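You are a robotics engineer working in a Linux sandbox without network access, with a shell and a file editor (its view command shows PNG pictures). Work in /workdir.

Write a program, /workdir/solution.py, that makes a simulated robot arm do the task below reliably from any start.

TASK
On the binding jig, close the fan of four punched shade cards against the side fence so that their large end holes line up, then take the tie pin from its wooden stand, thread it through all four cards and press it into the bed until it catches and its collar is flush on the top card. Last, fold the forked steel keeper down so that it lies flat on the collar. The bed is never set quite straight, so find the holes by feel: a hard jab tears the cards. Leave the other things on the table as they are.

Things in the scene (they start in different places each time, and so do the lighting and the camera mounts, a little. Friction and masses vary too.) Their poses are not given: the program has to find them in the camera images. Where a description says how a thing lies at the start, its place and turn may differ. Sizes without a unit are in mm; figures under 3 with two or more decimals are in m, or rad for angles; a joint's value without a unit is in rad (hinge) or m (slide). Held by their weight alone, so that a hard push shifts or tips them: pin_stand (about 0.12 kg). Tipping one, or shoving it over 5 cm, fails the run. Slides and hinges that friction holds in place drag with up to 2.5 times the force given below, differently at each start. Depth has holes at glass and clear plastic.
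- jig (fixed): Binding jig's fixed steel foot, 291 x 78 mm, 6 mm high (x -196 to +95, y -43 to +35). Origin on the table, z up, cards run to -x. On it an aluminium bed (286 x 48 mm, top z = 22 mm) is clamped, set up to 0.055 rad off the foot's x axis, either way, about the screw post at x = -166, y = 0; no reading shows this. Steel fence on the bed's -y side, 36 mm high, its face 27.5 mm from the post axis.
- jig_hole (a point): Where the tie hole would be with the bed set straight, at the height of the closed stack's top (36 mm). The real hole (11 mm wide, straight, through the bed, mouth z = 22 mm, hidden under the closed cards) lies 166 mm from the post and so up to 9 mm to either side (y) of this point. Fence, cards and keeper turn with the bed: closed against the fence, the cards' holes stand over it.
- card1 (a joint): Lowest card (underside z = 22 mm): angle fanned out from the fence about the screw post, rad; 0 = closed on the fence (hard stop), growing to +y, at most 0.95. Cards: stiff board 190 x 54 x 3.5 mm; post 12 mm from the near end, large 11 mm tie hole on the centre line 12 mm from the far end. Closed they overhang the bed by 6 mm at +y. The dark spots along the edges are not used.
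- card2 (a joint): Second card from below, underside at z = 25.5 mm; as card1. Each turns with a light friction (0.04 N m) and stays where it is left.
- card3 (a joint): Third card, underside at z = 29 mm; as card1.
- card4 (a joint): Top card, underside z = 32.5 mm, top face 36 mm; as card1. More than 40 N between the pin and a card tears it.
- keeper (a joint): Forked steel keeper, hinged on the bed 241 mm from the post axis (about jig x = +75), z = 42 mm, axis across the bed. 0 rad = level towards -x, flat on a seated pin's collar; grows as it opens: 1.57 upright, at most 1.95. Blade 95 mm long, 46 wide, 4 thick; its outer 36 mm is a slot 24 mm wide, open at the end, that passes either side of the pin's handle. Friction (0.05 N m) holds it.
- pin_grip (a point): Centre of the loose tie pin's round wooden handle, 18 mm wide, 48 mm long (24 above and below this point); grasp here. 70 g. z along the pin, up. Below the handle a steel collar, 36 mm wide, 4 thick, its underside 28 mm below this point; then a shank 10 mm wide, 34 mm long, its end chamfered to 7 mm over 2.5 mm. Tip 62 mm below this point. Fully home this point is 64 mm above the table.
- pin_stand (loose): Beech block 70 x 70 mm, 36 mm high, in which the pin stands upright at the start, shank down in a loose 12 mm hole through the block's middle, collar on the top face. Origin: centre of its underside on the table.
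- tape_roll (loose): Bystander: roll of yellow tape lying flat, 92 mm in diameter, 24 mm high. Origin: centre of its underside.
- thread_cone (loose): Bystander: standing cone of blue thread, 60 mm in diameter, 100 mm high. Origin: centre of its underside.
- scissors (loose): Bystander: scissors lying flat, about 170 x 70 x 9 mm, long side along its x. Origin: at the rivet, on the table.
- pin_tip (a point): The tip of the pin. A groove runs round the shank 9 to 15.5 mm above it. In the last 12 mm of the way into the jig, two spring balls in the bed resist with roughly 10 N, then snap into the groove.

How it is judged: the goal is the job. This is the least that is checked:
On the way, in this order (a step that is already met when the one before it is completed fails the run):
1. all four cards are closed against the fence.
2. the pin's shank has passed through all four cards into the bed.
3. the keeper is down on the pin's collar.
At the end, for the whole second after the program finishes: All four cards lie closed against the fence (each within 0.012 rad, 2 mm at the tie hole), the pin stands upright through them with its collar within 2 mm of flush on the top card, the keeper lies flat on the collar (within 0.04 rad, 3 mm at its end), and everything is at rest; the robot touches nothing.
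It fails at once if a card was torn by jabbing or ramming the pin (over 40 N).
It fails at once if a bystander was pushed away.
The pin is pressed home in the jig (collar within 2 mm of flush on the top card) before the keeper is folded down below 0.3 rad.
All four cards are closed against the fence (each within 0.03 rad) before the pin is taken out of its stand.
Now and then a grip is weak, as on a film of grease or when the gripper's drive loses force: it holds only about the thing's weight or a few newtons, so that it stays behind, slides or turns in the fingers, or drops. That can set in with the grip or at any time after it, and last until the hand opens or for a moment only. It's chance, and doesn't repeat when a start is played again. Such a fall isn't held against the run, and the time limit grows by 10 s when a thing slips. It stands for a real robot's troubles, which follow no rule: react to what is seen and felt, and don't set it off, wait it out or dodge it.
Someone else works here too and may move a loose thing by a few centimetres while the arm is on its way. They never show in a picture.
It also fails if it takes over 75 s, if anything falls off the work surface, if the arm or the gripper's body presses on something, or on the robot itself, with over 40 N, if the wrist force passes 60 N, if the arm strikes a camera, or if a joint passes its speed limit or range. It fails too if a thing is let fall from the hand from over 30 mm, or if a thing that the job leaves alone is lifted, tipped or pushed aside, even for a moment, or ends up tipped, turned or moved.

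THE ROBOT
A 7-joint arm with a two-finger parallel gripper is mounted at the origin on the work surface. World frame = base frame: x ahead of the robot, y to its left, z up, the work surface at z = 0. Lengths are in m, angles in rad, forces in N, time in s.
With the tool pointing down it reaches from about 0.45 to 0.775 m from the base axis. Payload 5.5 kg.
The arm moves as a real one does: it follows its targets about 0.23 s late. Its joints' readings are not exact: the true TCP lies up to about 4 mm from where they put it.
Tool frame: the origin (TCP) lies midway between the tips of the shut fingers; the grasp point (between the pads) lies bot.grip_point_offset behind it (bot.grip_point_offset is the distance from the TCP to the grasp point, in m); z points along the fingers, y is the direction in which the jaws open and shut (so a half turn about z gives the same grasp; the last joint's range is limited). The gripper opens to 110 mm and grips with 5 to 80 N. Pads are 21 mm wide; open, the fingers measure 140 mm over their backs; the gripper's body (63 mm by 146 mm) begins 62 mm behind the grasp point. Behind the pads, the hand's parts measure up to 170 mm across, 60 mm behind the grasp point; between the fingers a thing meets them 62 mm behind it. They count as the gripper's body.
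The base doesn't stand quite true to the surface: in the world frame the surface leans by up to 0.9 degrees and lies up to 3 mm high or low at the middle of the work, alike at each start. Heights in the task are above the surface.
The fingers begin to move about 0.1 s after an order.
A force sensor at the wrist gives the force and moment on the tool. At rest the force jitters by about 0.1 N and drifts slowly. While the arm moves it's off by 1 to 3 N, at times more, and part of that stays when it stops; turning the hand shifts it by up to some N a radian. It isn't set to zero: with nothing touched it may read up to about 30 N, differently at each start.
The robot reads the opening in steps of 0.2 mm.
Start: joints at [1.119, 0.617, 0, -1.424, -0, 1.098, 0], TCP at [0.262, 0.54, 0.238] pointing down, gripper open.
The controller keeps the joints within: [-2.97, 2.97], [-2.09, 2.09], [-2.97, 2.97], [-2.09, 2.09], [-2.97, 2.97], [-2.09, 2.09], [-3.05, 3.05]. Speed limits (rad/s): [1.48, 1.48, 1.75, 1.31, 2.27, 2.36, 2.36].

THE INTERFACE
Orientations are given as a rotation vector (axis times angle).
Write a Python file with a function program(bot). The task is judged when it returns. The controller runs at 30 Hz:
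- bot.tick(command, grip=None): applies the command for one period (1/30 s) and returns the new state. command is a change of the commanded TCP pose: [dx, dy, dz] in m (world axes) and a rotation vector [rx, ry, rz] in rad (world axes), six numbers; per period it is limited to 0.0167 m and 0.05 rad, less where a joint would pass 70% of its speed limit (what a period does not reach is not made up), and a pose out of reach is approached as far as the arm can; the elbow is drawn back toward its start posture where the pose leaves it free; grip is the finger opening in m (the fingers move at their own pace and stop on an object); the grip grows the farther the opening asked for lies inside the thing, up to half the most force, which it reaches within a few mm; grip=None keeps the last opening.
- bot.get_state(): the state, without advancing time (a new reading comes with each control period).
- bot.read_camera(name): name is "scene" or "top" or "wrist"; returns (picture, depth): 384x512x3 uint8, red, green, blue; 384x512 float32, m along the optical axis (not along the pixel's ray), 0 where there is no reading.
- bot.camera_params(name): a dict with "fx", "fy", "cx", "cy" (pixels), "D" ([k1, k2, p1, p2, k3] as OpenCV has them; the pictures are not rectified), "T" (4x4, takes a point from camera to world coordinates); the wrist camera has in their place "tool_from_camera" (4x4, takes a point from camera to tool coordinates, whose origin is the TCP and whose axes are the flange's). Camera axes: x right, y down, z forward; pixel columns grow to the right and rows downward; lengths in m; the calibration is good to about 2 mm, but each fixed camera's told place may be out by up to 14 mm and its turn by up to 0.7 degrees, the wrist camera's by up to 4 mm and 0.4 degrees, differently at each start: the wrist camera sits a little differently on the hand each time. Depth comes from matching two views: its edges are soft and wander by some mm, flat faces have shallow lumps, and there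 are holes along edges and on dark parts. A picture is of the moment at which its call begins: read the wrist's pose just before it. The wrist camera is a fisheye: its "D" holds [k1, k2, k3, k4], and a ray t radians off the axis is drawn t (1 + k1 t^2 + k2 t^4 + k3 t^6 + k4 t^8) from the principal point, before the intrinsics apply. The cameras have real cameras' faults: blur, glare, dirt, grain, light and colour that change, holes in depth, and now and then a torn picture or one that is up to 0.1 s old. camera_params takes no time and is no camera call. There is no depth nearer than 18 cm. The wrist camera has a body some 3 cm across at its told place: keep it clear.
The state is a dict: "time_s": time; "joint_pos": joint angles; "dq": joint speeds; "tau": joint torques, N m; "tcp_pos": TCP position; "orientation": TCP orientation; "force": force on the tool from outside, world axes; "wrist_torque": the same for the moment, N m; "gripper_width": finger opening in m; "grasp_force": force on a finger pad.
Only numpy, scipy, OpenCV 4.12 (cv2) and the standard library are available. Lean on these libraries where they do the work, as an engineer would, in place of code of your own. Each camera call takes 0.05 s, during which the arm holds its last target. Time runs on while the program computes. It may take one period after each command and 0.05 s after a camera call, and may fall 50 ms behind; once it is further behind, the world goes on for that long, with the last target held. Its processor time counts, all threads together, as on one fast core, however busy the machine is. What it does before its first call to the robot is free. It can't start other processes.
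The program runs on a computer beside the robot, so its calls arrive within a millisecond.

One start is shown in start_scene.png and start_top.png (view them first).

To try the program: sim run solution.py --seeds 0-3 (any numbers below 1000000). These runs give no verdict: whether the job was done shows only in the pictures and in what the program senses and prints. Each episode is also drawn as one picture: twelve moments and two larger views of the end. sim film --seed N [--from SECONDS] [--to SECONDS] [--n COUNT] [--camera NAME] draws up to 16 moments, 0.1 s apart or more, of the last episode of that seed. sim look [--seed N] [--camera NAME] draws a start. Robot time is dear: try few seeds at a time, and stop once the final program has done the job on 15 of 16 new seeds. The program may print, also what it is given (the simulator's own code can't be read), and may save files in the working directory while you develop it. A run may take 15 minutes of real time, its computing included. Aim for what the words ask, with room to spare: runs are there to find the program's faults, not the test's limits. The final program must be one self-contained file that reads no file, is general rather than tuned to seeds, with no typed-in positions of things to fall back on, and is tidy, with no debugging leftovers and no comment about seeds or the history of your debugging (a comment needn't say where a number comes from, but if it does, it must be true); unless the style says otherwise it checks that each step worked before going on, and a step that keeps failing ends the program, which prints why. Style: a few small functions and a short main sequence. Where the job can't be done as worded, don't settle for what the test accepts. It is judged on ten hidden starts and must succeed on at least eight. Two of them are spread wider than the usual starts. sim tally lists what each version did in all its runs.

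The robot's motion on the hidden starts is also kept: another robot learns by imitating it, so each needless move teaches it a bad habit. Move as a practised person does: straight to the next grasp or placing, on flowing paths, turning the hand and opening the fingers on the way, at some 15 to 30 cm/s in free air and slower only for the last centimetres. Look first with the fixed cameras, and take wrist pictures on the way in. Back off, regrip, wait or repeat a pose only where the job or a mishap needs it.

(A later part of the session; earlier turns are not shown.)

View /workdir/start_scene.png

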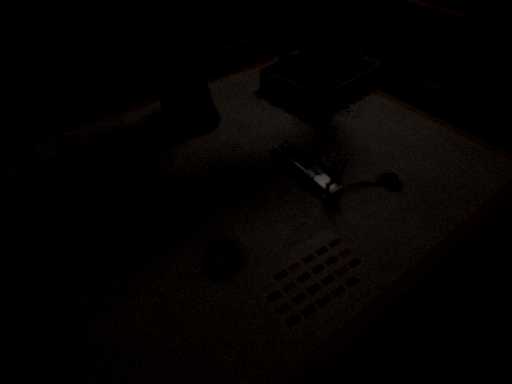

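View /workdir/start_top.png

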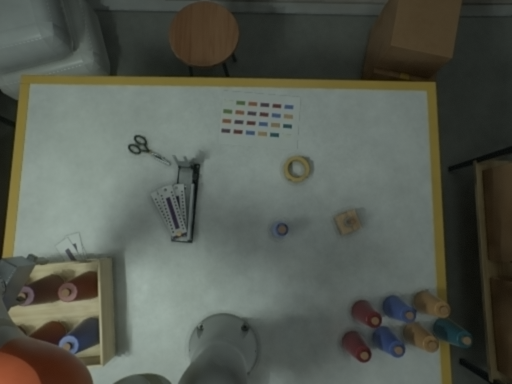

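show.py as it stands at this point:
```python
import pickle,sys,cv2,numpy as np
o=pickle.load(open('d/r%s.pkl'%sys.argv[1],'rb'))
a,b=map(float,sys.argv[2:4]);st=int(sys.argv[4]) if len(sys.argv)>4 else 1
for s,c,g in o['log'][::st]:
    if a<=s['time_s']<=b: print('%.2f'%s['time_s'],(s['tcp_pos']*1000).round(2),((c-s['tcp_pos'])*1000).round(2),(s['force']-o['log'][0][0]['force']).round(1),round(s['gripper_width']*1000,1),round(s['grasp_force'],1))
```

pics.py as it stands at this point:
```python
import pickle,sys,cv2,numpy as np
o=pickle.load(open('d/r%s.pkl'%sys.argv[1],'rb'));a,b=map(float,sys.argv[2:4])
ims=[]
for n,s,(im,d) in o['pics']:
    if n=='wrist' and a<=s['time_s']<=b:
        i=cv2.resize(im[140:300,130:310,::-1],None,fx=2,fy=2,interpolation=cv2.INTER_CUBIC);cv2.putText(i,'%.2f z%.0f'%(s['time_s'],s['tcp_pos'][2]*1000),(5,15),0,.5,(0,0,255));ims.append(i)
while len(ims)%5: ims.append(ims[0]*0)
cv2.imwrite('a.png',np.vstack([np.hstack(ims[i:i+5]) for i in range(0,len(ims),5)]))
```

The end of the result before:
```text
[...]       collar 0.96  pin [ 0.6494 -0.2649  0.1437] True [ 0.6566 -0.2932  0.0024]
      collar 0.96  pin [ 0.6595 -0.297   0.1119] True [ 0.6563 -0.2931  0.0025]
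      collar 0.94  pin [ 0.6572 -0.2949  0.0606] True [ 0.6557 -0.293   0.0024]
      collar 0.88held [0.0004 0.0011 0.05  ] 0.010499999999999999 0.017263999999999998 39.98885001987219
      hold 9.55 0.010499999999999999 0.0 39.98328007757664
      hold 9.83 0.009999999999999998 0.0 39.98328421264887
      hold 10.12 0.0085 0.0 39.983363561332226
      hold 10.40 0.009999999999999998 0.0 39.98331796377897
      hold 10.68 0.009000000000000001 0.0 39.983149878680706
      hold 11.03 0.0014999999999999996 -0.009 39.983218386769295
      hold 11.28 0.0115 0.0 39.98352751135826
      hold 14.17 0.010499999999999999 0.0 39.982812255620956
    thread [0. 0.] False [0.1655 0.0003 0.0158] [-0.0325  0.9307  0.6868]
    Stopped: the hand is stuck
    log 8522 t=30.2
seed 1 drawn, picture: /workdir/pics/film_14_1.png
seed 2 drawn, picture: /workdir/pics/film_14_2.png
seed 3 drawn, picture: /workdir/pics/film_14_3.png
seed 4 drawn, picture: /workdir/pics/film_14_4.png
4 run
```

```bash
cd /workdir; python3 show.py 5825 11.4 18 4; echo; python3 show.py 4118 13 17 4;  python3 pics.py 6224 8 30; cp a.png b.png; python3 pics.py 8522 9 30; python3 -c "
import cv2,numpy as np;cv2.imwrite('a.png',np.vstack([cv2.imread('b.png'),cv2.imread('a.png')]))"
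```

View /workdir/a.png

```text
11.50 [617.84  95.17 151.17] [ -0.04  16.96 -22.66] [-4.7 -0.2 -1.8] 17.3 39.9
11.63 [617.96 105.46 137.25] [ -0.18   9.07 -22.98] [-5.5 -0.7 -0.4] 17.3 39.9
11.77 [617.94 111.14 123.43] [ -0.17   4.21 -22.47] [-4.2 -0.5  0.2] 17.3 39.9
11.90 [617.92 113.82 109.93] [ -0.15   2.16 -19.19] [-4.7 -0.   0.7] 17.3 39.9
12.03 [617.77 115.14  98.97] [-0.    0.84 -8.23] [-3.7 -0.9 -1.2] 17.3 39.9
12.17 [617.72 115.68  93.75] [ 0.04  0.3  -3.01] [-4.4 -0.4 -1.2] 17.3 39.9
12.30 [617.74 115.88  91.72] [ 0.03  0.1  -2.5 ] [-4.2 -0.7 -0.3] 17.3 39.9
12.43 [617.75 115.95  90.26] [ 0.02  0.03 -2.28] [-4.4 -1.1 -0.4] 17.3 39.9
12.57 [617.75 115.97  88.85] [ 0.02  0.01 -2.3 ] [-4.3 -0.8 -0.1] 17.3 39.9
12.70 [617.75 115.98  87.46] [ 0.02  0.   -2.23] [-4.6 -0.8  0.2] 17.3 39.9
12.83 [617.73 115.98  86.09] [ 0.03  0.   -2.31] [-4.9 -0.6  0.1] 17.3 39.9
12.97 [617.62 116.03  84.74] [ 0.14 -0.04 -1.78] [-6.6  0.   2.1] 17.3 39.9
13.10 [617.44 116.07  83.54] [ 0.2  -0.07 -2.34] [-7.7  0.5  0.3] 17.3 39.9
13.23 [617.36 116.09  82.22] [ 0.13 -0.05 -2.12] [-7.2  0.2  0.2] 17.3 39.9
13.37 [617.26 116.1   80.88] [ 0.1  -0.02 -2.19] [-7.2  0.3  0.4] 17.3 39.9
13.50 [617.16 116.12  79.51] [ 0.08 -0.03 -2.16] [-7.3  0.   0.1] 17.3 39.9
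13.63 [617.07 116.14  78.13] [ 0.06 -0.04 -2.26] [-6.7 -0.3 -0.2] 17.3 39.9
13.77 [616.99 116.15  76.73] [ 0.07 -0.04 -2.27] [-6.1 -0.2 -0.1] 17.3 39.9
13.90 [616.93 116.15  75.31] [ 0.09 -0.04 -2.35] [-5.9 -0.3 -0.2] 17.3 39.9
14.03 [616.89 116.14  73.87] [ 0.09 -0.03 -2.3 ] [-5.7 -0.4 -0.4] 17.3 39.9
14.17 [616.86 116.14  72.45] [ 0.09 -0.03 -2.32] [-5.4 -0.5  0.4] 17.3 39.9
14.30 [616.84 116.14  71.07] [ 0.1  -0.03 -2.26] [-5.5 -0.4 -0.2] 17.3 39.9
14.43 [616.82 116.14  69.69] [ 0.1  -0.03 -2.27] [-5.6 -0.3 -0.5] 17.3 39.9
14.57 [616.81 116.14  68.26] [ 0.09 -0.02 -2.39] [-5.8 -0.3 -0.5] 17.3 39.9
14.75 [616.79 116.14  66.31] [ 0.1  -0.02 -2.51] [-5.1 -0.5 -0.3] 17.3 39.9
14.88 [616.87 116.21  65.04] [ 0.01 -0.09 -1.76] [-5.8  0.1  6.7] 17.3 39.9
15.02 [616.9  116.2   64.13] [-0.07 -0.07 -1.55] [-6.2 -0.8  4.9] 17.3 39.9
15.15 [616.82 116.17  63.21] [-0.04 -0.05 -2.  ] [-5.7 -0.8  2.3] 17.3 39.9
15.28 [616.8  116.17  62.12] [-0.04 -0.05 -2.07] [-5.5 -0.2  2.2] 17.3 39.9
15.42 [616.75 116.14  60.86] [ 0.02 -0.03 -2.16] [-4.5 -0.8  1.2] 17.3 39.9
15.55 [616.75 116.15  59.52] [ 0.02 -0.03 -2.16] [-5.1 -0.6  1.2] 17.3 39.9
15.68 [616.74 116.14  58.18] [ 0.03 -0.02 -2.31] [-5.3 -0.6  0.8] 17.3 39.9
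15.82 [616.71 116.13  56.8 ] [ 0.05 -0.01 -1.04] [-4.8 -0.6 -1.8] 17.3 39.9
15.95 [616.65 116.12  55.93] [ 0.12 -0.01 -1.18] [-3.6 -0.6 -4.3] 17.3 39.9
16.08 [616.62 116.09  55.13] [ 0.15  0.03 -1.18] [-4.9 -1.3 -4.2] 17.3 39.9
16.22 [616.63 116.12  54.35] [ 0.13 -0.   -1.2 ] [-4.8 -0.7 -2.3] 17.3 39.9
16.35 [616.72 116.15  53.64] [ 0.05 -0.03 -1.16] [-4.7 -0.5 -0.5] 17.3 39.9
16.48 [616.74 116.14  52.93] [ 0.03 -0.02 -1.14] [-4.8 -0.7  0.2] 17.3 39.9
16.62 [616.82 116.18  52.44] [-0.06 -0.07 -0.75] [-5.9 -0.3  7.3] 17.3 39.9
16.75 [616.86 116.2   52.22] [-0.17 -0.08 -0.47] [-7.1 -0.4 10.8] 17.3 39.9
16.88 [616.86 116.2   52.16] [-0.28 -0.09 -0.41] [-6.8 -0.7 11.4] 17.3 39.9
17.02 [616.84 116.2   52.15] [-0.35 -0.1  -0.41] [-6.2 -0.5 11.7] 17.3 39.9
17.15 [616.82 116.2   52.16] [-0.37 -0.1  -0.42] [-5.4 -0.4 11.6] 17.3 39.9
17.28 [616.81 116.2   52.17] [-0.36 -0.1  -0.42] [-5.  -0.4 11.5] 17.3 39.9
17.42 [616.8  116.2   52.18] [-0.35 -0.1  -0.42] [-5.  -0.3 11.3] 17.3 39.9
17.55 [616.79 116.2   52.18] [-0.35 -0.1  -0.42] [-4.8 -0.4 11.2] 17.3 39.9
17.68 [616.79 116.2   52.18] [-0.34 -0.1  -0.42] [-4.9 -0.4 11.1] 17.3 39.9
17.82 [616.79 116.2   52.19] [-0.34 -0.1  -0.42] [-4.9 -0.4 11.1] 17.3 39.9
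17.95 [616.79 116.2   52.19] [-0.34 -0.1  -0.42] [-4.8 -0.3 11.2] 17.3 39.9

13.01 [603.11  38.94  69.83] [ 0.03  0.   -2.54] [-2.  -0.8 -0.8] 17.3 40.0
13.14 [603.11  38.95  68.28] [ 0.03  0.   -2.56] [-1.9 -1.  -0.3] 17.3 40.0
13.28 [603.26  38.95  66.95] [-0.11 -0.01 -1.18] [-1.9 -0.4  4.2] 17.3 40.0
13.46 [603.31  38.96  65.94] [-0.17 -0.01 -1.78] [-2.2 -1.3  4.8] 17.3 40.0
13.59 [603.27  38.95  64.9 ] [-0.13 -0.   -2.27] [-2.4 -1.4  6.5] 17.3 40.0
13.72 [603.25  38.94  63.74] [-0.11  0.01 -2.35] [-1.6 -1.3  1.1] 17.3 40.0
13.86 [603.24  38.93  62.42] [-0.1   0.02 -2.33] [-1.2 -1.5  0.2] 17.3 40.0
13.99 [603.25  38.93  61.03] [-0.11  0.02 -2.36] [-1.5 -1.3  1. ] 17.3 40.0
14.12 [603.26  38.93  59.64] [-0.11  0.02 -2.4 ] [-1.1 -1.3  0.8] 17.3 40.0
14.26 [603.2   38.93  58.16] [-0.05  0.01 -2.59] [-0.9 -0.9 -3. ] 17.3 40.0
14.39 [603.1   38.94  56.57] [ 0.05  0.01 -1.  ] [-2.  -1.1 -1.4] 17.3 40.0
14.53 [603.1   38.94  55.6 ] [ 0.06  0.01 -1.21] [-2.4 -1.1 -0.8] 17.3 40.0
14.66 [603.14  38.95  54.89] [ 0.01 -0.   -1.16] [-2.  -0.4  2.4] 17.3 40.0
14.79 [603.25  38.97  54.45] [-0.09 -0.02 -0.67] [-3.7 -0.9  8.6] 17.3 40.0
14.93 [603.29  38.97  54.26] [-0.19 -0.02 -0.45] [-4.4 -0.8 11.4] 17.3 40.0
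15.06 [603.29  38.98  54.2 ] [-0.28 -0.02 -0.41] [-4.3 -0.9 12.4] 17.3 40.0
15.19 [603.28  38.98  54.19] [-0.33 -0.02 -0.41] [-3.8 -0.9 12.4] 17.3 40.0
15.32 [603.27  38.98  54.19] [-0.35 -0.02 -0.41] [-3.3 -0.8 12.7] 17.3 40.0
15.46 [603.26  38.98  54.2 ] [-0.35 -0.02 -0.41] [-3.  -0.8 12.5] 17.3 40.0
15.59 [603.25  38.98  54.2 ] [-0.34 -0.02 -0.42] [-2.9 -0.9 12.6] 17.3 40.0
15.72 [603.25  38.98  54.2 ] [-0.34 -0.02 -0.41] [-2.8 -1.  12.6] 17.3 40.0
15.86 [603.25  38.98  54.2 ] [-0.34 -0.02 -0.41] [-2.8 -0.9 12.5] 17.3 40.0
15.99 [603.24  38.98  54.2 ] [-0.33 -0.02 -0.41] [-2.8 -0.9 12.5] 17.3 40.0
16.12 [603.24  38.98  54.2 ] [-0.33 -0.02 -0.41] [-2.7 -0.9 12.4] 17.3 40.0
16.26 [603.24  38.98  54.2 ] [-0.33 -0.02 -0.41] [-2.8 -0.9 12.3] 17.3 40.0
16.39 [603.24  38.98  54.2 ] [-0.33 -0.02 -0.41] [-2.9 -1.  12.6] 17.3 40.0
16.52 [603.23  38.98  54.2 ] [-0.32 -0.02 -0.41] [-2.9 -0.9 12.5] 17.3 40.0
16.66 [603.23  38.98  54.2 ] [-0.32 -0.02 -0.41] [-2.7 -0.8 12.4] 17.3 40.0
16.79 [603.23  38.98  54.2 ] [-0.32 -0.02 -0.41] [-2.8 -0.9 12.5] 17.3 40.0
16.93 [603.23  38.98  54.2 ] [-0.32 -0.02 -0.41] [-3.  -0.8 12.4] 17.3 40.0
```

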